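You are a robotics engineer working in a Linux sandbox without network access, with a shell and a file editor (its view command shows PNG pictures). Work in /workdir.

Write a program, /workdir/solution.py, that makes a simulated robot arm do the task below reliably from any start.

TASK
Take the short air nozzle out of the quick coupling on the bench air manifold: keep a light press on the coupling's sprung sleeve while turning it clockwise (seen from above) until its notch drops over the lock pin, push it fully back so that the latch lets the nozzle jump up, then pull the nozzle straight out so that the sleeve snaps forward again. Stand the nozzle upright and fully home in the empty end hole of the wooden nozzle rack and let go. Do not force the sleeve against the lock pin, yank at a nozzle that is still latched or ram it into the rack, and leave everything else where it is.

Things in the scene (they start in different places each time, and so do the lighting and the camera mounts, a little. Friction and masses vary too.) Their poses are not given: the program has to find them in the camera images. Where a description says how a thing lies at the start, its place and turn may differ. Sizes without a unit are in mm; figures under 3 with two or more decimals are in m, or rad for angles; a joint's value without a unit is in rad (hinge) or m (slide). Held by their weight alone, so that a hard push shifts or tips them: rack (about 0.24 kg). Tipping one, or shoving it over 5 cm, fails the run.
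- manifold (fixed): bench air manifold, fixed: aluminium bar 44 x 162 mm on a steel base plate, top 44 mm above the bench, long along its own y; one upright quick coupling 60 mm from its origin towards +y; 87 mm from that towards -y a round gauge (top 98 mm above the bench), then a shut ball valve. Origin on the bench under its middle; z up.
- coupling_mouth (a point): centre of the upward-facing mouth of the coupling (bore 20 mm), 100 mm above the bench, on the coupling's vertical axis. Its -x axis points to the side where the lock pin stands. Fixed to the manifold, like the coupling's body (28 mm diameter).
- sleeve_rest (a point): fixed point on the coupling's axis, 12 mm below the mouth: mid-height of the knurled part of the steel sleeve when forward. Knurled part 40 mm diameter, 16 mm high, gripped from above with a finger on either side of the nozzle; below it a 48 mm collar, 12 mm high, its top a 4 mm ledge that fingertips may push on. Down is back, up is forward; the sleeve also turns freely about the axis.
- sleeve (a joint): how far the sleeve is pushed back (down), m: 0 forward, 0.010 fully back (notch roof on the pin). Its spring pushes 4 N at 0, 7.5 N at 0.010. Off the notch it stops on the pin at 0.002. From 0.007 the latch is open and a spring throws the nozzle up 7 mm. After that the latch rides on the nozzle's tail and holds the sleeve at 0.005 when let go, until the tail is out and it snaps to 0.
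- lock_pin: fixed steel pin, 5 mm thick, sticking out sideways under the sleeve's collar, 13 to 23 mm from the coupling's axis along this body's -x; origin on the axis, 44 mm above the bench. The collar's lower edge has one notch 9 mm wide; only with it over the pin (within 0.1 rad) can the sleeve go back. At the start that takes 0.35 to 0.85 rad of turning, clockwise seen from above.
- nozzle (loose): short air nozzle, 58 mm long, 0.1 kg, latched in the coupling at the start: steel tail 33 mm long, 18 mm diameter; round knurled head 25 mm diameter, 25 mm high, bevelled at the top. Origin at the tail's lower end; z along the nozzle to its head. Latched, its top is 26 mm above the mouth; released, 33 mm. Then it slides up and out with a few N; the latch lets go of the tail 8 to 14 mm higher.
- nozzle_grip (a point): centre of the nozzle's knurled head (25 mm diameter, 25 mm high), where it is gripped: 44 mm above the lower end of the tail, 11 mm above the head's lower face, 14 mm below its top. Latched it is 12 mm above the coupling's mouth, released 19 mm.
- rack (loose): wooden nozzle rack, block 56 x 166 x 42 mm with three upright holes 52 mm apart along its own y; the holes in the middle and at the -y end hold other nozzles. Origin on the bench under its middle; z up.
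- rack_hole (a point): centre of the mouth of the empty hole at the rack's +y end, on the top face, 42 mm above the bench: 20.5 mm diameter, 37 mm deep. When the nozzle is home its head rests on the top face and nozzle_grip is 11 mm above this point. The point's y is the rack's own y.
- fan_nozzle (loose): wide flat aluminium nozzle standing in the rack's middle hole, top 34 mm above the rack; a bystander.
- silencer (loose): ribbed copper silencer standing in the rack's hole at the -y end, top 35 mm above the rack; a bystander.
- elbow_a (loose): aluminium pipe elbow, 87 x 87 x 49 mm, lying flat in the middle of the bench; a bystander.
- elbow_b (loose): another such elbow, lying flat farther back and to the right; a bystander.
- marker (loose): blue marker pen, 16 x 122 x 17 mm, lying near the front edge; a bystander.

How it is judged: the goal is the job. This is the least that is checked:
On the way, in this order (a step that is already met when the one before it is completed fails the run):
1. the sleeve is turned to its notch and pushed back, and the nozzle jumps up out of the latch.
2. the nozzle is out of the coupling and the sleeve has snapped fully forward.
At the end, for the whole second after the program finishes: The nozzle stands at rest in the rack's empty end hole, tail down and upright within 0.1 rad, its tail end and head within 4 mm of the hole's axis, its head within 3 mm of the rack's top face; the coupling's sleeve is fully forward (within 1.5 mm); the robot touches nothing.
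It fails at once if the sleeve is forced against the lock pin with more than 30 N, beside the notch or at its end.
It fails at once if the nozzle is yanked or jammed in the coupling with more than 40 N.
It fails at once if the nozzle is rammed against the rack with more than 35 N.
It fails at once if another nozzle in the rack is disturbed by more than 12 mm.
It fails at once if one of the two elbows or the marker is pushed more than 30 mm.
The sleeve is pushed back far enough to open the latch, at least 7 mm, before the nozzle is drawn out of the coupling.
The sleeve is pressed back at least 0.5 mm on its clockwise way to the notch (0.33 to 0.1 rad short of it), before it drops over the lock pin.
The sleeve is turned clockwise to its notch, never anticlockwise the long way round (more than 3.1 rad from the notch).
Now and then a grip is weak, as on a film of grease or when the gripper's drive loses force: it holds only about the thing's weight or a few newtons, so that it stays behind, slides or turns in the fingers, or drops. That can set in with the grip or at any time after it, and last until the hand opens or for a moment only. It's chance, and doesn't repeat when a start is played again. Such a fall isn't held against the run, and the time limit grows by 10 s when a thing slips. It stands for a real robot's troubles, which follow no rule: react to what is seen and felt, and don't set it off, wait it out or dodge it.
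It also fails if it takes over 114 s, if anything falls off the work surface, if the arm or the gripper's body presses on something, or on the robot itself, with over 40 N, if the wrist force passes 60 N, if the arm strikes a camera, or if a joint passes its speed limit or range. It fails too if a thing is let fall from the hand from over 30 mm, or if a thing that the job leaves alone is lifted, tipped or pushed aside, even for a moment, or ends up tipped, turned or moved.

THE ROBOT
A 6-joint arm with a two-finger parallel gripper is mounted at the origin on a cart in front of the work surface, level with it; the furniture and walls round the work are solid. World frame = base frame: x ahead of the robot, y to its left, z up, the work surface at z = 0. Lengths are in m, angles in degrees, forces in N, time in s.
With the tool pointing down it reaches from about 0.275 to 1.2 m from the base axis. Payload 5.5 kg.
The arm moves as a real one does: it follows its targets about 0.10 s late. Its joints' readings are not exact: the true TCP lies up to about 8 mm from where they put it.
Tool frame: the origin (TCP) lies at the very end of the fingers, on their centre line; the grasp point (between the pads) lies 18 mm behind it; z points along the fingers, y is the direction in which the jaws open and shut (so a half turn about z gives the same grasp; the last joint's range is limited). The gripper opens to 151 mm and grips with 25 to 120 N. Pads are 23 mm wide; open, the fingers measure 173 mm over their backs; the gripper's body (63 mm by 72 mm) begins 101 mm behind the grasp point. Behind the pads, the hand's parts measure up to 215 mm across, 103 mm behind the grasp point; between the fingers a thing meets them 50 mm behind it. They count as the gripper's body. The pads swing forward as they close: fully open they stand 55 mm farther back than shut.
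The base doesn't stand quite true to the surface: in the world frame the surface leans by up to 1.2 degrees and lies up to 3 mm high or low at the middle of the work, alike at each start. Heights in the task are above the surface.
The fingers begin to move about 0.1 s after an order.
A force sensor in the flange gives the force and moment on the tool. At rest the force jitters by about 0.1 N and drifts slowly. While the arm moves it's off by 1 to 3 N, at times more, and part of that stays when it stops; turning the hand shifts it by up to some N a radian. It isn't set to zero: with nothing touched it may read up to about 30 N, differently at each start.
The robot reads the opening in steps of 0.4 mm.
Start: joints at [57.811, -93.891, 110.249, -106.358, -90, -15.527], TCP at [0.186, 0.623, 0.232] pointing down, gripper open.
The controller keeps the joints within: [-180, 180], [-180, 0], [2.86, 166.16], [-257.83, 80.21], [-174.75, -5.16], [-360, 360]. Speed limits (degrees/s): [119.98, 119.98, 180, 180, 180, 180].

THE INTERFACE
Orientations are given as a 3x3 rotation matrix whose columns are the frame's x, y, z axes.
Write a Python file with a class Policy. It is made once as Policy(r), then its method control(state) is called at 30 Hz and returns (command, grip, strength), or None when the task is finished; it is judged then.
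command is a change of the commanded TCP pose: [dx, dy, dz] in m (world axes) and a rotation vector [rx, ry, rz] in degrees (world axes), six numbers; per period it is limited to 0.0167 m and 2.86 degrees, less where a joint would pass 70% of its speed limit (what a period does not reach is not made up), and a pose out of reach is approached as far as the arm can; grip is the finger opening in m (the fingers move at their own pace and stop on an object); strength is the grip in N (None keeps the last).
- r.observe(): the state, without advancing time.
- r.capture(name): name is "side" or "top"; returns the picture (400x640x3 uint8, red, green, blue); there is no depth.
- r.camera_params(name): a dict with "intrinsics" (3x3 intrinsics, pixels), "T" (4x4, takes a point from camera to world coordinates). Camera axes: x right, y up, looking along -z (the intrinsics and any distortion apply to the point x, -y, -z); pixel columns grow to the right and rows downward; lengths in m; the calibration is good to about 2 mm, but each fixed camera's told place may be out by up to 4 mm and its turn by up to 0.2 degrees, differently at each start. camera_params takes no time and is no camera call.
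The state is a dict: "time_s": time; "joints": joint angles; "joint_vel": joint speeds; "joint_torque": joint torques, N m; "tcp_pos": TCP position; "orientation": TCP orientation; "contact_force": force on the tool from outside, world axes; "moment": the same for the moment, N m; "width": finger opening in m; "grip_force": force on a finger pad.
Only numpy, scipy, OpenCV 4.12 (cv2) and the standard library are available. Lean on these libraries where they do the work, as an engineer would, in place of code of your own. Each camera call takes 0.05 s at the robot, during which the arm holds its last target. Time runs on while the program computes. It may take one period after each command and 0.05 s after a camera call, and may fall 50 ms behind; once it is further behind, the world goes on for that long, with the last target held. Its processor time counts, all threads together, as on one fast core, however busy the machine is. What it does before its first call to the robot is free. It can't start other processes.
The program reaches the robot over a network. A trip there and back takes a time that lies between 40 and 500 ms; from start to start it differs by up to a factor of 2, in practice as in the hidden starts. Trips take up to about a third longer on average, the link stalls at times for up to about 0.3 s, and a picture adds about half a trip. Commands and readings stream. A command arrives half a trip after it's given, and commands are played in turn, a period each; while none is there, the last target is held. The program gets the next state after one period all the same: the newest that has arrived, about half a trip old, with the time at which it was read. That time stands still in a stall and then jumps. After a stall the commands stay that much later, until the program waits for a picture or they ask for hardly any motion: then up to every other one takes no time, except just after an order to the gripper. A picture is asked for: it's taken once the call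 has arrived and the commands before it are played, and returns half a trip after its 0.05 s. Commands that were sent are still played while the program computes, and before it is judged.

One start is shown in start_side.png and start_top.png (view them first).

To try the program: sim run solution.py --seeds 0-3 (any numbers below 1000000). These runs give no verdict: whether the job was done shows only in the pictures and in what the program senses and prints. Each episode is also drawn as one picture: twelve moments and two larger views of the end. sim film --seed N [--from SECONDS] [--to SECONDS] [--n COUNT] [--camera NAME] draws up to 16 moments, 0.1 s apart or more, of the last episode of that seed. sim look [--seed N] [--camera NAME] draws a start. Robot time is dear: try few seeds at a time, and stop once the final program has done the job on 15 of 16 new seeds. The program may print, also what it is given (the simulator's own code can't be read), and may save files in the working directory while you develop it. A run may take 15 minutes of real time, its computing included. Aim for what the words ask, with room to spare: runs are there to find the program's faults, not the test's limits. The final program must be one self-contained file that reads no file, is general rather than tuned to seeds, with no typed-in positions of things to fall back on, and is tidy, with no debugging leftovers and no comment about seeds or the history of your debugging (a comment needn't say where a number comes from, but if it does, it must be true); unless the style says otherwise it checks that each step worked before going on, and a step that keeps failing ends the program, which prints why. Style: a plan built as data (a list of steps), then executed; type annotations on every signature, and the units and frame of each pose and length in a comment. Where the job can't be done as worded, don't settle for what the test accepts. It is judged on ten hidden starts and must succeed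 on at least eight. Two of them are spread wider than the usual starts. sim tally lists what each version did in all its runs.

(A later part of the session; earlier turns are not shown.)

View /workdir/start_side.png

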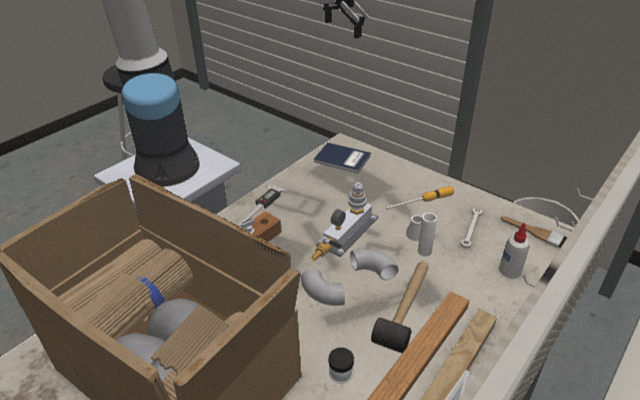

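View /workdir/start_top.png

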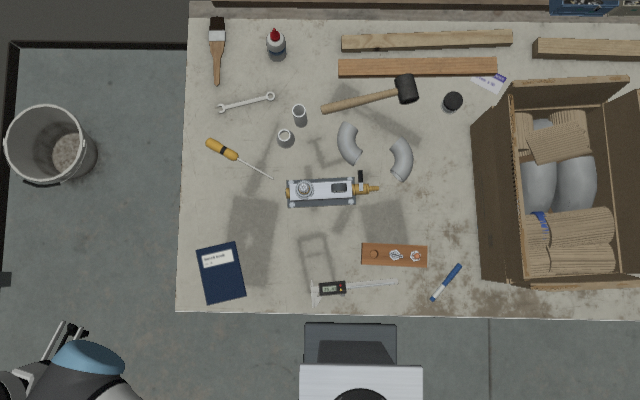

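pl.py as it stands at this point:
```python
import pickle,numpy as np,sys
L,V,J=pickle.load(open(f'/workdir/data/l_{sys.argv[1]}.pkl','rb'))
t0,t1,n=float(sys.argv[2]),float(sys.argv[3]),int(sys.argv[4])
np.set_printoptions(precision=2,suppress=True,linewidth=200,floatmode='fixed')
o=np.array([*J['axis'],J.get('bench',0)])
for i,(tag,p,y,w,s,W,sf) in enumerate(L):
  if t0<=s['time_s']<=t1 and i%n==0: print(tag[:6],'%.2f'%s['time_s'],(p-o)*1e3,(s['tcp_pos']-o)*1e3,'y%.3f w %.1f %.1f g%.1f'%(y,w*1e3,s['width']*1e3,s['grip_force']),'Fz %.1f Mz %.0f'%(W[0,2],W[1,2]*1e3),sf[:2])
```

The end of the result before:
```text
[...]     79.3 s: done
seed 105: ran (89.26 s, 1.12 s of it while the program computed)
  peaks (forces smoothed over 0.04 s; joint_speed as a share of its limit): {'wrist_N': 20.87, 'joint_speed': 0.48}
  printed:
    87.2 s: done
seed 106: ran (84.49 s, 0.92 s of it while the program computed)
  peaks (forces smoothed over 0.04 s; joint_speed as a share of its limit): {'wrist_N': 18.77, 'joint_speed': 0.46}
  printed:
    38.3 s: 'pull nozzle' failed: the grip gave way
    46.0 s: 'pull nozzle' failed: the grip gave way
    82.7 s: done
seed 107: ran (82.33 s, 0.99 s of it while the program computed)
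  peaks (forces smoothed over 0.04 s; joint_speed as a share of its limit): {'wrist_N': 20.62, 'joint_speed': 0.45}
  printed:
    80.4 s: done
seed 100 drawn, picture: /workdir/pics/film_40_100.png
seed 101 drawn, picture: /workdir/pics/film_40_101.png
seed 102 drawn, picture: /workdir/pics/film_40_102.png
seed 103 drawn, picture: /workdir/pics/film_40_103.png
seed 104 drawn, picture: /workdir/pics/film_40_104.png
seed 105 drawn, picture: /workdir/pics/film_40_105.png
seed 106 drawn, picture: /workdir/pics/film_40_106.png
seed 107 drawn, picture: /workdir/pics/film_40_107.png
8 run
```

```bash
cd /workdir; cat solution.py dev.py > t.py; sim run t.py --seeds 101,105
```

```bash
cd /workdir; python3 -c "
import cv2,numpy as np
o=[cv2.imread(f'pics/film_40_{s}.png')[675+120:675+330] for s in range(100,108)]
o=[np.hstack([i[:,170:470],i[:,780:1080]]) for i in o]
cv2.imwrite('z.png',cv2.resize(np.vstack([np.hstack(o[i:i+2]) for i in range(0,8,2)]),None,fx=1.5,fy=1.5,interpolation=cv2.INTER_CUBIC))"
```

View /workdir/z.png

```text
seed 101: stopped at 1.12 s: the program stopped with an error, or used up its computing time (1.12 s)
  peaks (forces smoothed over 0.04 s; joint_speed as a share of its limit): {'wrist_N': 0.03, 'joint_speed': 0.0}
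  printed:
    Traceback (most recent call last):
      File "/workdir/t.py", line 949, in control
        print('  [%5.1f] end %-15s z-b %.1f yaw %.2f w %.1f peak %.1f Mz %.2f'%(a.now,s.last,1e3*(a.height-getattr(s.job,'bench',0)),a.yaw,1e3*st['width'],s.pk,a.wrench()[1,2])); s.last=s.step.name; s.pk=0
                                                                                                  ^^^^^^^^
    AttributeError: 'Arm' object has no attribute 'height'
seed 105: stopped at 1.18 s: the program stopped with an error, or used up its computing time (1.18 s)
  peaks (forces smoothed over 0.04 s; joint_speed as a share of its limit): {'wrist_N': 0.03, 'joint_speed': 0.0}
  printed:
    Traceback (most recent call last):
      File "/workdir/t.py", line 949, in control
        print('  [%5.1f] end %-15s z-b %.1f yaw %.2f w %.1f peak %.1f Mz %.2f'%(a.now,s.last,1e3*(a.height-getattr(s.job,'bench',0)),a.yaw,1e3*st['width'],s.pk,a.wrench()[1,2])); s.last=s.step.name; s.pk=0
                                                                                                  ^^^^^^^^
    AttributeError: 'Arm' object has no attribute 'height'
2 run
```

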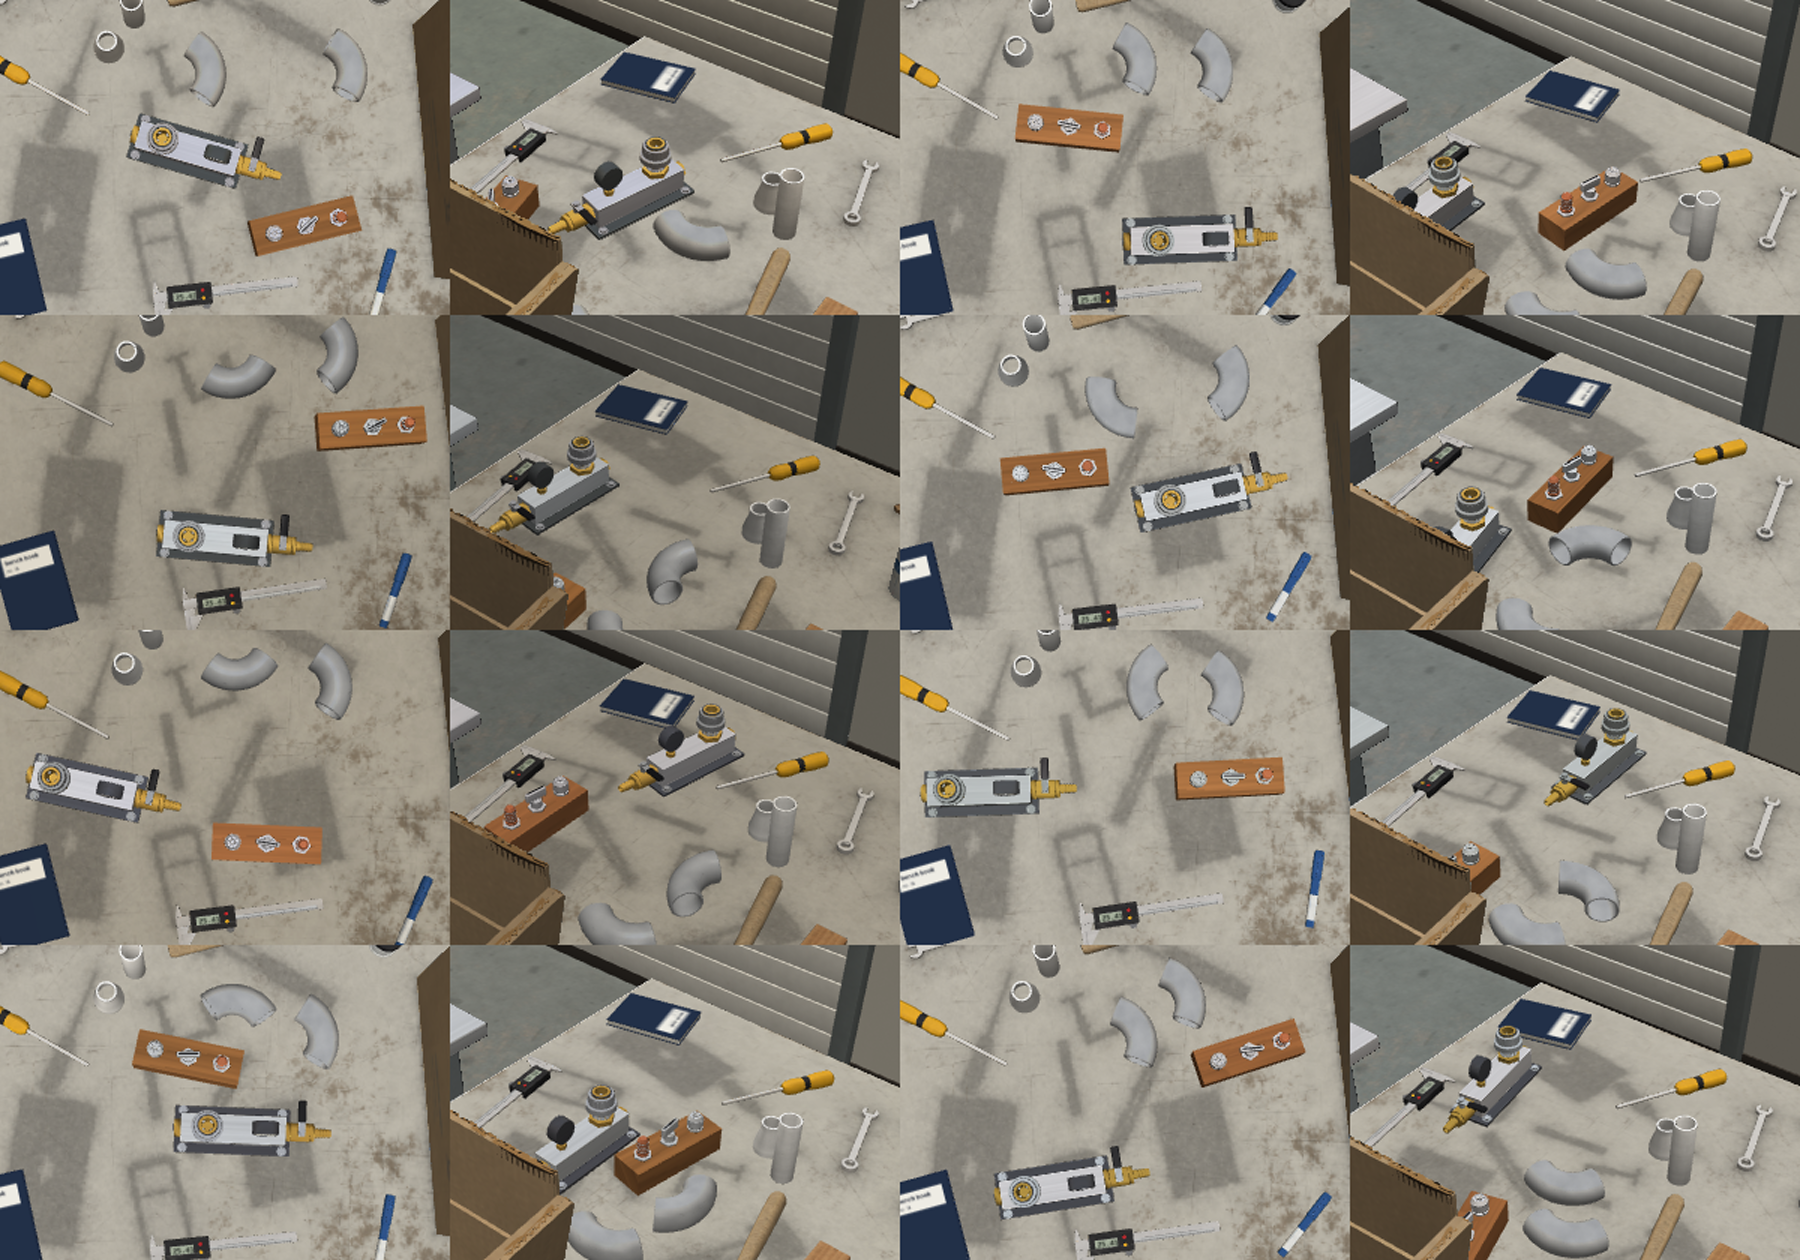

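```bash
cd /workdir; sed -i 's/a\.height/a.level/' dev.py; cat solution.py dev.py > t.py; sim run t.py --seeds 101,105; wc -l solution.py
```

```text
seed 101: ran (92.52 s, 1.0 s of it while the program computed)
  peaks (forces smoothed over 0.04 s; joint_speed as a share of its limit): {'wrist_N': 21.23, 'joint_speed': 0.54}
  printed:
      [  0.0] end None            z-b 232.0 yaw -0.29 w 150.7 peak 2.0 Mz -0.41
      [  2.0] end survey          z-b 232.0 yaw -0.29 w 150.7 peak 2.3 Mz -0.41
      [ 10.8] end touch nozzle    z-b 126.7 yaw -1.04 w -0.0 peak 3.7 Mz -0.01
      [ 17.6] end centre across   z-b 82.5 yaw -1.04 w 37.8 peak 4.4 Mz 0.01
      [ 24.4] end centre in line  z-b 82.8 yaw 0.53 w 38.2 peak 3.5 Mz 0.02
      [ 28.4] end grip sleeve     z-b 77.5 yaw 0.53 w 38.2 peak 3.8 Mz -0.00
      [ 34.1] end turn sleeve     z-b 75.9 yaw 0.12 w 38.2 peak 13.3 Mz -0.20
    36.6 s: 'push sleeve' failed: the sleeve went back only 3.7 mm
      [ 36.6] end push sleeve     z-b 73.5 yaw -0.22 w 38.2 peak 18.6 Mz -0.02
      [ 42.6] end grip sleeve     z-b 74.4 yaw 0.53 w 38.2 peak 20.7 Mz -0.01
      [ 46.9] end turn sleeve     z-b 72.0 yaw 0.44 w 38.2 peak 8.8 Mz 0.69
      [ 51.5] end push sleeve     z-b 70.8 yaw 0.58 w 47.5 peak 20.8 Mz 0.01
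      [ 54.0] end grip nozzle     z-b 111.1 yaw -0.08 w 22.1 peak 1.9 Mz 0.01
      [ 59.5] end pull nozzle     z-b 154.1 yaw -0.08 w 22.1 peak 7.3 Mz -0.00
      [ 62.6] end carry nozzle    z-b 94.9 yaw -0.08 w 22.1 peak 2.6 Mz 0.00
      [ 85.2] end insert nozzle   z-b 46.1 yaw -0.08 w 22.1 peak 7.6 Mz -0.03
      [ 85.8] end let go          z-b 46.4 yaw -0.08 w 39.3 peak 12.6 Mz -0.03
      [ 89.9] end inspect         z-b 227.3 yaw 0.00 w 40.0 peak 2.2 Mz -0.00
    90.5 s: done
      [ 90.5] end check sleeve    z-b 227.3 yaw 0.00 w 40.0 peak 0.4 Mz -0.01
    log 60307 axis [ 0.4422 -0.0215] off [ 4.1886 -5.0072] bench 4.7 hole [0.6182 0.1752]
seed 105: ran (87.24 s, 1.06 s of it while the program computed)
  peaks (forces smoothed over 0.04 s; joint_speed as a share of its limit): {'wrist_N': 20.56, 'joint_speed': 0.48}
  printed:
      [  0.0] end None            z-b 232.0 yaw -0.29 w 150.7 peak 2.8 Mz -0.02
      [  2.0] end survey          z-b 232.0 yaw -0.29 w 150.7 peak 2.7 Mz -0.02
      [ 10.8] end touch nozzle    z-b 126.8 yaw -1.11 w -0.0 peak 5.7 Mz 0.01
      [ 17.8] end centre across   z-b 82.5 yaw -1.11 w 38.2 peak 4.2 Mz -0.00
      [ 24.7] end centre in line  z-b 82.5 yaw 0.46 w 38.2 peak 3.8 Mz -0.00
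      [ 28.9] end grip sleeve     z-b 77.5 yaw 0.46 w 38.2 peak 4.1 Mz -0.00
      [ 34.9] end turn sleeve     z-b 75.8 yaw 0.04 w 38.2 peak 13.6 Mz -0.01
      [ 42.6] end push sleeve     z-b 71.1 yaw -0.19 w 47.8 peak 20.0 Mz -0.09
      [ 45.1] end grip nozzle     z-b 111.1 yaw 0.02 w 22.5 peak 3.7 Mz 0.01
      [ 51.1] end pull nozzle     z-b 149.8 yaw 0.02 w 22.1 peak 6.9 Mz 0.02
      [ 54.8] end carry nozzle    z-b 96.3 yaw 0.02 w 22.1 peak 2.1 Mz -0.00
      [ 79.1] end insert nozzle   z-b 47.2 yaw 0.02 w 22.1 peak 7.1 Mz -0.01
      [ 79.7] end let go          z-b 47.5 yaw 0.02 w 40.0 peak 13.8 Mz 0.00
      [ 84.5] end inspect         z-b 228.1 yaw 0.00 w 40.0 peak 2.1 Mz -0.01
    85.1 s: done
      [ 85.1] end check sleeve    z-b 228.1 yaw 0.00 w 40.0 peak 0.3 Mz -0.01
    log 70279 axis [0.5527 0.3253] off [ 1.8991 -7.0833] bench 3.9 hole [ 0.5563 -0.0493]
seed 101 drawn, picture: /workdir/pics/film_44_101.png
seed 105 drawn, picture: /workdir/pics/film_44_105.png
2 run
932 solution.py
```

```bash
cd /workdir; python3 pl.py 60307 30.5 37.2 5 | cut -c1-150; python3 pl.py 60307 41.5 51.5 5 | cut -c1-150; python3 - <<'E'
import pickle,numpy as np,glob
np.set_printoptions(precision=3,suppress=True,linewidth=200)
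for f in glob.glob('data/l_*.pkl'):
  L,V,J=pickle.load(open(f,'rb'))
  F=[l[4] for l in L if l[4]['grip_force']==0 and l[4]['orientation'][2][2]<-.999 and l[4]['time_s']<50 and np.abs(l[4]['joint_vel']).max()<1]
  y=np.array([np.arctan2(s['orientation'][1][1],s['orientation'][0][1]) for s in F]);W=np.array([[*s['contact_force'],*s['moment']] for s in F])
  c=np.polyfit(y,W,1);print(f,'slope',c[0],'mean',W.mean(0),'res Mz',(W[:,5]-np.polyval(c[:,5],y)).std().round(3))
E
grep -n "^def \|^class \|    def " solution.py | awk -F'def |class ' '{print $2}' | cut -d'(' -f1 | sort | uniq -d
```

```text
turn s 30.62 [-0.09  0.36 75.23] [ 0.65  0.01 75.96] y0.532 w 34.0 38.2 g27.4 Fz 13.1 Mz 1 [-4.08  1.10]
turn s 30.78 [-0.22  0.40 75.26] [ 0.65 -0.00 75.93] y0.532 w 34.0 38.2 g27.4 Fz 12.9 Mz 14 [-3.91  1.02]
turn s 30.96 [-0.32  0.42 75.27] [ 0.61  0.00 75.95] y0.532 w 34.0 38.2 g27.3 Fz 12.0 Mz -1 [-3.06  0.77]
turn s 31.12 [-0.40  0.44 75.28] [ 0.55  0.01 75.99] y0.532 w 34.0 38.2 g27.3 Fz 11.7 Mz 8 [-2.08  0.47]
turn s 31.29 [-0.45  0.45 75.29] [ 0.49  0.04 76.03] y0.532 w 34.0 38.2 g27.3 Fz 10.3 Mz 13 [-1.05  0.27]
turn s 31.46 [-0.47  0.46 75.29] [ 0.45  0.05 76.07] y0.532 w 34.0 38.2 g27.2 Fz 9.4 Mz 2 [-0.20  0.19]
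turn s 31.62 [-0.47  0.47 75.28] [ 0.42  0.06 76.09] y0.532 w 34.0 38.2 g27.2 Fz 9.4 Mz -4 [0.32 0.14]
turn s 31.78 [-0.45  0.46 75.28] [ 0.41  0.02 76.11] y0.521 w 34.0 38.2 g27.0 Fz 9.1 Mz 76 [ 0.70 -0.54]
turn s 31.94 [-0.43  0.44 75.27] [ 0.40  0.02 76.11] y0.495 w 34.0 38.2 g27.0 Fz 9.0 Mz 65 [ 0.82 -0.48]
turn s 32.11 [-0.40  0.43 75.27] [ 0.40  0.03 76.11] y0.467 w 34.0 38.2 g27.0 Fz 9.4 Mz 55 [ 0.68 -0.60]
turn s 32.29 [-0.39  0.41 75.26] [ 0.42  0.02 76.11] y0.436 w 34.0 38.2 g27.0 Fz 9.6 Mz 27 [ 0.32 -0.28]
turn s 32.46 [-0.38  0.40 75.26] [ 0.43  0.01 76.10] y0.407 w 34.0 38.2 g27.0 Fz 10.2 Mz 14 [ 0.03 -0.11]
turn s 32.62 [-0.38  0.40 75.26] [ 0.43  0.01 76.08] y0.379 w 34.0 38.2 g27.1 Fz 9.6 Mz 24 [-0.16 -0.40]
turn s 32.77 [-0.39  0.39 75.25] [ 0.43 -0.00 76.08] y0.353 w 34.0 38.2 g27.1 Fz 9.6 Mz 14 [-0.25 -0.27]
turn s 32.96 [-0.40  0.39 75.25] [ 0.43 -0.01 76.07] y0.322 w 34.0 38.2 g27.1 Fz 9.6 Mz -22 [-0.45 -0.03]
turn s 33.12 [-0.41  0.39 75.25] [ 0.43 -0.01 76.07] y0.294 w 34.0 38.2 g27.1 Fz 10.3 Mz -20 [-0.39 -0.20]
turn s 33.27 [-0.43  0.38 75.25] [ 0.42 -0.01 76.06] y0.268 w 34.0 38.2 g27.1 Fz 10.2 Mz -54 [-0.45  0.01]
turn s 33.44 [-0.44  0.39 75.26] [ 0.41 -0.01 76.06] y0.240 w 34.0 38.2 g27.1 Fz 9.9 Mz -56 [-0.33 -0.09]
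turn s 33.62 [-0.45  0.39 75.25] [ 0.39  0.01 76.04] y0.210 w 34.0 38.2 g27.1 Fz 9.3 Mz -86 [-0.12  0.22]
turn s 33.79 [-0.44  0.40 75.25] [ 0.35  0.05 76.00] y0.181 w 34.0 38.2 g27.0 Fz 8.4 Mz -120 [0.52 0.29]
turn s 33.94 [-0.42  0.40 75.23] [ 0.32  0.09 75.95] y0.155 w 34.0 38.2 g27.0 Fz 7.4 Mz -174 [1.14 0.41]
push s 34.12 [-0.40  0.41 75.18] [ 0.27  0.13 75.86] y0.124 w 34.0 38.2 g26.8 Fz 5.1 Mz -196 [2.03 0.18]
push s 34.27 [-0.34  0.41 74.90] [ 0.25  0.16 75.82] y0.098 w 34.0 38.2 g26.7 Fz 4.1 Mz -197 [2.36 0.06]
push s 34.45 [-0.26  0.41 74.73] [ 0.24  0.18 75.77] y0.041 w 34.0 38.2 g26.7 Fz 3.7 Mz -215 [2.43 0.02]
push s 34.62 [-0.19  0.41 74.64] [ 0.25  0.19 75.65] y-0.018 w 34.0 38.2 g26.6 Fz 4.4 Mz -272 [2.15 0.06]
push s 34.79 [-0.13  0.41 74.37] [ 0.27  0.20 75.33] y-0.038 w 34.0 38.2 g26.7 Fz 4.2 Mz -268 [1.76 0.06]
push s 34.95 [-0.08  0.41 74.19] [ 0.29  0.21 75.19] y-0.054 w 34.0 38.2 g26.6 Fz 4.2 Mz -234 [1.45 0.01]
push s 35.12 [-0.04  0.41 74.01] [ 0.31  0.22 75.02] y-0.071 w 34.0 38.2 g26.6 Fz 3.9 Mz -259 [ 1.06 -0.08]
push s 35.29 [-0.02  0.41 73.75] [ 0.34  0.22 74.71] y-0.088 w 34.0 38.2 g26.6 Fz 3.7 Mz -250 [ 0.76 -0.11]
push s 35.45 [ 0.00  0.40 73.55] [ 0.35  0.22 74.55] y-0.104 w 34.0 38.2 g26.6 Fz 4.0 Mz -294 [ 0.44 -0.12]
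push s 35.62 [ 0.01  0.40 73.32] [ 0.37  0.21 74.34] y-0.122 w 34.0 38.2 g26.6 Fz 4.4 Mz -262 [-0.03 -0.24]
push s 35.77 [-0.00  0.39 73.06] [ 0.39  0.19 74.13] y-0.137 w 34.0 38.2 g26.7 Fz 5.6 Mz -255 [-0.60 -0.27]
push s 35.96 [-0.03  0.38 72.82] [ 0.43  0.14 73.96] y-0.155 w 34.0 38.2 g26.8 Fz 7.2 Mz -184 [-1.57 -0.67]
push s 36.12 [-0.10  0.37 72.54] [ 0.47  0.07 73.82] y-0.171 w 34.0 38.2 g27.1 Fz 9.1 Mz -192 [-2.82 -0.37]
push s 36.27 [-0.21  0.36 72.28] [ 0.52 -0.01 73.69] y-0.186 w 34.0 38.2 g27.2 Fz 12.4 Mz -127 [-4.21 -0.40]
push s 36.46 [-0.30  0.35 72.55] [ 0.56 -0.13 73.57] y-0.204 w 34.0 38.2 g27.3 Fz 15.8 Mz -50 [-5.84 -0.54]
grip s 36.62 [-0.30  0.35 73.59] [ 0.60 -0.25 73.46] y-0.220 w 43.0 38.2 g27.4 Fz 19.7 Mz 25 [-7.27 -0.56]
grip s 36.78 [-0.30  0.35 73.59] [ 0.71 -0.26 73.28] y-0.231 w 43.0 38.2 g28.9 Fz 18.6 Mz -16 [-4.75 -0.36]
grip s 36.96 [-0.30  0.35 73.59] [ 0.46 -0.17 73.81] y-0.235 w 43.0 38.2 g26.6 Fz 3.1 Mz -25 [ 1.89 -2.87]
grip s 37.12 [-0.29  0.34 73.69] [-0.03  0.20 73.88] y-0.235 w 43.0 42.8 g2.9 Fz 5.8 Mz -315 [-1.29  0.34]
grip s 41.62 [ 0.00  0.00 73.92] [-0.00  0.00 74.99] y0.532 w 43.0 42.8 g0.0 Fz 0.8 Mz -24 [-0.03  0.13]
grip s 41.79 [ 0.00  0.00 73.55] [-0.01 -0.00 74.61] y0.532 w 43.0 42.8 g0.0 Fz 0.9 Mz -17 [-0.02  0.15]
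grip s 41.94 [ 0.00  0.00 73.22] [ 0.04 -0.01 74.32] y0.532 w 43.0 42.8 g0.5 Fz 1.7 Mz -15 [-0.08  0.29]
grip s 42.12 [ 0.00  0.00 74.24] [ 0.11 -0.02 73.96] y0.532 w 43.0 42.8 g1.1 Fz 2.9 Mz 16 [-0.27  0.62]
grip s 42.29 [ 0.00  0.00 74.24] [ 0.17 -0.03 73.66] y0.532 w 34.0 42.8 g1.6 Fz 4.1 Mz 21 [-0.40  0.91]
grip s 42.45 [ 0.00  0.00 74.24] [ 0.17 -0.04 73.61] y0.532 w 34.0 42.8 g1.3 Fz 3.1 Mz 5 [-0.40  0.69]
grip s 42.62 [ 0.00  0.00 74.24] [ 0.05 -0.01 74.23] y0.532 w 34.0 41.4 g1.2 Fz 2.6 Mz -21 [1.17 0.99]
turn s 42.77 [ 0.04  0.07 74.01] [ 0.34  0.05 74.48] y0.532 w 34.0 38.2 g26.7 Fz 3.3 Mz -5 [1.55 2.17]
turn s 42.96 [ 0.09  0.13 73.77] [ 0.34  0.05 74.48] y0.532 w 34.0 38.2 g26.7 Fz 3.1 Mz -6 [1.56 2.19]
turn s 43.12 [ 0.13  0.20 73.61] [ 0.37  0.07 74.44] y0.532 w 34.0 38.2 g26.7 Fz 4.2 Mz 6 [1.08 2.21]
turn s 43.29 [ 0.16  0.27 73.38] [ 0.41  0.10 74.26] y0.532 w 34.0 38.2 g26.8 Fz 5.3 Mz 13 [0.42 2.04]
turn s 43.44 [ 0.16  0.32 73.15] [ 0.45  0.10 74.08] y0.532 w 34.0 38.2 g26.9 Fz 5.7 Mz 8 [-0.21  1.61]
turn s 43.62 [ 0.14  0.36 72.92] [ 0.49  0.11 73.91] y0.532 w 34.0 38.2 g26.9 Fz 5.7 Mz 22 [-0.73  1.07]
turn s 43.78 [ 0.12  0.39 72.69] [ 0.51  0.12 73.73] y0.532 w 34.0 38.2 g26.9 Fz 6.6 Mz 26 [-1.15  0.68]
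turn s 43.96 [ 0.08  0.40 72.46] [ 0.53  0.13 73.53] y0.532 w 34.0 38.2 g26.9 Fz 6.7 Mz 43 [-1.24  0.23]
turn s 44.12 [ 0.04  0.40 72.23] [ 0.53  0.14 73.31] y0.532 w 34.0 38.2 g26.9 Fz 7.1 Mz 58 [-1.15 -0.04]
turn s 44.28 [ 0.01  0.40 71.99] [ 0.53  0.14 73.10] y0.532 w 34.0 38.2 g26.9 Fz 7.2 Mz 58 [-0.87 -0.24]
turn s 44.46 [-0.01  0.39 71.76] [ 0.51  0.13 72.86] y0.532 w 34.0 38.2 g26.8 Fz 6.5 Mz 68 [-0.32 -0.43]
turn s 44.60 [-0.02  0.38 71.53] [ 0.51  0.12 72.69] y0.532 w 34.0 38.2 g26.8 Fz 7.2 Mz 63 [-0.30 -0.41]
turn s 44.79 [-0.03  0.36 71.30] [ 0.52  0.09 72.47] y0.532 w 34.0 38.2 g26.9 Fz 7.8 Mz 68 [-0.49 -0.39]
turn s 44.96 [-0.05  0.35 71.29] [ 0.53  0.06 72.27] y0.532 w 34.0 38.2 g26.9 Fz 7.9 Mz 57 [-0.65 -0.41]
turn s 45.12 [-0.07  0.34 71.27] [ 0.54  0.04 72.07] y0.532 w 34.0 38.2 g27.0 Fz 8.0 Mz 67 [-0.77 -0.36]
turn s 45.27 [-0.09  0.33 71.26] [ 0.54  0.03 71.91] y0.532 w 34.0 38.2 g27.0 Fz 8.7 Mz 74 [-0.83 -0.27]
turn s 45.45 [-0.12  0.32 71.25] [ 0.53  0.03 71.88] y0.532 w 34.0 38.2 g27.0 Fz 8.6 Mz 78 [-0.74 -0.16]
turn s 45.61 [-0.14  0.32 71.24] [ 0.53  0.02 71.88] y0.532 w 34.0 38.2 g27.0 Fz 8.2 Mz 71 [-0.61 -0.03]
turn s 45.78 [-0.15  0.32 71.23] [ 0.52  0.02 71.88] y0.532 w 34.0 38.2 g27.1 Fz 8.2 Mz 65 [-0.48  0.08]
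turn s 45.96 [-0.17  0.32 71.22] [ 0.51  0.01 71.88] y0.532 w 34.0 38.2 g27.1 Fz 8.7 Mz 74 [-0.34  0.14]
turn s 46.12 [-0.17  0.33 71.21] [ 0.51  0.01 71.88] y0.532 w 34.0 38.2 g27.1 Fz 8.6 Mz 84 [-0.22  0.16]
turn s 46.27 [-0.18  0.33 71.20] [ 0.50  0.00 71.87] y0.530 w 34.0 38.2 g27.1 Fz 8.4 Mz 134 [-0.09  0.04]
turn s 46.45 [-0.17  0.31 71.19] [ 0.54 -0.11 71.91] y0.505 w 34.0 38.2 g27.0 Fz 8.1 Mz 254 [ 0.48 -1.64]
turn s 46.62 [-0.15  0.23 71.17] [ 0.60 -0.28 71.97] y0.475 w 34.0 38.2 g27.0 Fz 7.5 Mz 411 [ 0.93 -3.87]
turn s 46.78 [-0.15  0.20 71.17] [ 0.64 -0.47 72.00] y0.448 w 34.0 38.2 g27.2 Fz 6.1 Mz 584 [ 1.46 -6.22]
push s 46.96 [-0.12  0.06 71.39] [ 0.63 -0.52 71.99] y0.419 w 34.0 38.2 g28.0 Fz 6.2 Mz 724 [ 1.15 -6.37]
push s 47.12 [-0.11 -0.06 71.67] [ 0.61 -0.40 71.94] y0.417 w 34.0 38.2 g28.3 Fz 9.3 Mz 356 [-0.61 -0.75]
push s 47.29 [-0.13  0.04 71.73] [ 0.27  0.28 71.55] y0.540 w 34.0 38.2 g27.3 Fz 5.3 Mz -21 [0.68 3.61]
push s 47.45 [-0.10  0.16 71.73] [ 0.26  0.22 71.72] y0.566 w 34.0 38.2 g27.3 Fz 5.2 Mz -21 [0.90 4.36]
push s 47.62 [-0.07  0.30 71.96] [ 0.25  0.20 71.95] y0.582 w 34.0 38.2 g27.3 Fz 4.3 Mz -17 [1.05 4.67]
push s 47.79 [-0.04  0.44 71.50] [ 0.24  0.29 71.98] y0.584 w 34.0 38.2 g27.2 Fz 4.3 Mz -25 [1.05 4.28]
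push s 47.96 [-0.01  0.56 71.03] [ 0.24  0.36 72.05] y0.584 w 34.0 38.2 g27.2 Fz 4.4 Mz -29 [0.81 3.55]
push s 48.12 [ 0.01  0.66 70.66] [ 0.26  0.42 72.10] y0.584 w 34.0 38.2 g27.2 Fz 5.0 Mz -15 [0.15 2.77]
push s 48.29 [ 0.00  0.73 70.24] [ 0.29  0.47 71.70] y0.584 w 34.0 38.2 g27.4 Fz 5.6 Mz -6 [-0.49  2.03]
push s 48.45 [-0.02  0.78 69.78] [ 0.30  0.52 71.28] y0.584 w 34.0 38.2 g27.5 Fz 6.2 Mz -5 [-0.89  1.45]
push s 48.62 [-0.05  0.82 69.32] [ 0.32  0.56 70.94] y0.584 w 34.0 38.2 g27.5 Fz 6.2 Mz 0 [-1.10  0.91]
push s 48.78 [-0.09  0.84 68.89] [ 0.31  0.59 70.52] y0.584 w 34.0 38.2 g27.5 Fz 6.7 Mz 15 [-1.19  0.54]
push s 48.96 [-0.12  0.86 68.43] [ 0.32  0.61 70.06] y0.584 w 34.0 38.2 g27.5 Fz 6.9 Mz -7 [-1.17  0.35]
push s 49.12 [-0.16  0.86 67.97] [ 0.31  0.62 69.65] y0.584 w 34.0 38.2 g27.6 Fz 7.1 Mz -3 [-1.07  0.24]
push s 49.29 [-0.19  0.87 67.96] [ 0.31  0.63 69.22] y0.584 w 34.0 38.2 g27.6 Fz 7.0 Mz -11 [-0.93  0.17]
push s 49.45 [-0.21  0.88 67.75] [ 0.30  0.63 68.81] y0.584 w 34.0 38.2 g27.6 Fz 7.4 Mz -4 [-0.79  0.10]
push s 49.62 [-0.24  0.88 67.51] [ 0.29  0.63 68.45] y0.584 w 34.0 38.2 g27.7 Fz 7.4 Mz 2 [-0.61  0.10]
push s 49.79 [-0.25  0.88 67.28] [ 0.29  0.62 68.40] y0.584 w 34.0 38.2 g27.7 Fz 7.2 Mz 6 [-0.54  0.10]
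push s 49.96 [-0.27  0.88 67.05] [ 0.28  0.61 68.20] y0.584 w 34.0 38.2 g27.7 Fz 7.3 Mz -11 [-0.44  0.04]
push s 50.12 [-0.28  0.88 66.82] [ 0.28  0.61 67.98] y0.584 w 34.0 38.2 g27.7 Fz 7.6 Mz 1 [-0.40  0.01]
push s 50.29 [-0.30  0.89 66.59] [ 0.30  0.59 67.80] y0.584 w 34.0 38.2 g27.9 Fz 9.3 Mz 1 [-0.94  0.18]
push s 50.45 [-0.34  0.90 66.36] [ 0.34  0.55 67.67] y0.584 w 34.0 38.2 g28.1 Fz 11.7 Mz -11 [-1.86  0.50]
push s 50.62 [-0.41  0.92 66.13] [ 0.39  0.52 67.53] y0.584 w 34.0 38.2 g28.4 Fz 14.2 Mz -20 [-3.02  0.89]
push s 50.79 [-0.41  0.92 67.98] [ 0.43  0.49 67.40] y0.584 w 34.0 38.2 g28.6 Fz 17.2 Mz -14 [-4.13  1.28]
push s 50.96 [-0.41  0.92 70.37] [ 0.47  0.45 67.28] y0.584 w 34.0 38.2 g28.9 Fz 19.8 Mz -19 [-5.08  1.65]
push s 51.12 [-0.41  0.92 70.46] [ 0.44  0.47 67.33] y0.584 w 48.0 38.2 g28.6 Fz 16.2 Mz 16 [-3.57  1.14]
push s 51.29 [-0.41  0.92 70.46] [ 0.14  0.66 69.14] y0.584 w 48.0 38.2 g27.5 Fz 5.2 Mz 18 [ 0.82 -0.24]
push s 51.46 [-0.41  0.92 70.46] [ 0.15  0.65 70.84] y0.584 w 48.0 38.2 g27.4 Fz 5.8 Mz -14 [ 0.65 -0.14]
data/l_48753.pkl slope [ 4.679 -2.416 -0.105 -0.042 -0.046  0.094] mean [ 0.439  1.669  3.755 -0.042  0.032 -0.003] res Mz 0.007
data/l_110233.pkl slope [-6.165  3.479 -0.031  0.157  0.162  0.025] mean [ 3.833  1.583 -7.119 -0.01  -0.174 -0.063] res Mz 0.007
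data/l_70279.pkl slope [-3.567  1.002 -0.181  0.058  0.001  0.047] mean [ 2.444 -0.163  2.962  0.041 -0.039 -0.007] res Mz 0.016
data/l_2236.pkl slope [ 0.795 -3.385  0.045 -0.105 -0.011  0.019] mean [-4.672  1.238 -1.348  0.036  0.129 -0.061] res Mz 0.007
data/l_40011.pkl slope [ 3.222  3.538 -0.23   0.009 -0.038  0.007] mean [ 0.094 -2.779 -1.549 -0.062 -0.001 -0.054] res Mz 0.008
data/l_299610.pkl slope [-2.662 -0.465 -0.197  0.003  0.162  0.032] mean [ 1.915 -5.918 -0.903 -0.389 -0.152  0.128] res Mz 0.03
data/l_80818.pkl slope [-0.7    2.234 -0.18   0.049  0.022  0.061] mean [ 0.66  -4.674  0.571 -0.128 -0.024 -0.009] res Mz 0.007
data/l_34765.pkl slope [ 1.573 -0.944 -0.194 -0.004 -0.016 -0.029] mean [-4.064  3.01  -2.44  -0.052 -0.018  0.044] res Mz 0.007
data/l_60307.pkl slope [-3.409 -1.654 -0.167 -0.018 -0.114  0.224] mean [ 4.909 -8.802 -1.753  0.076  0.114 -0.228] res Mz 0.038
data/l_718.pkl slope [-1.11   0.859 -0.123  0.011  0.016  0.004] mean [ 1.93  -0.442  0.302 -0.033 -0.034 -0.012] res Mz 0.006
data/l_155303.pkl slope [-3.446  2.145 -0.023  0.078  0.078  0.116] mean [-2.026  4.45   0.887  0.091  0.042  0.049] res Mz 0.015
data/l_47077.pkl slope [ 1.165  1.387 -0.014 -0.074  0.062  0.014] mean [-0.904 -1.831 -5.933  0.045  0.03  -0.022] res Mz 0.008
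data/l_40408.pkl slope [ 0.412  2.849 -0.114  0.024  0.037 -0.082] mean [-3.107 -1.492 -3.233  0.006 -0.07   0.016] res Mz 0.009
data/l_295549.pkl slope [-0.963 -1.852 -0.166  0.087 -0.162  0.178] mean [ 2.233  7.935  4.607 -0.299  0.017  0.067] res Mz 0.019
__init__
misfit
```

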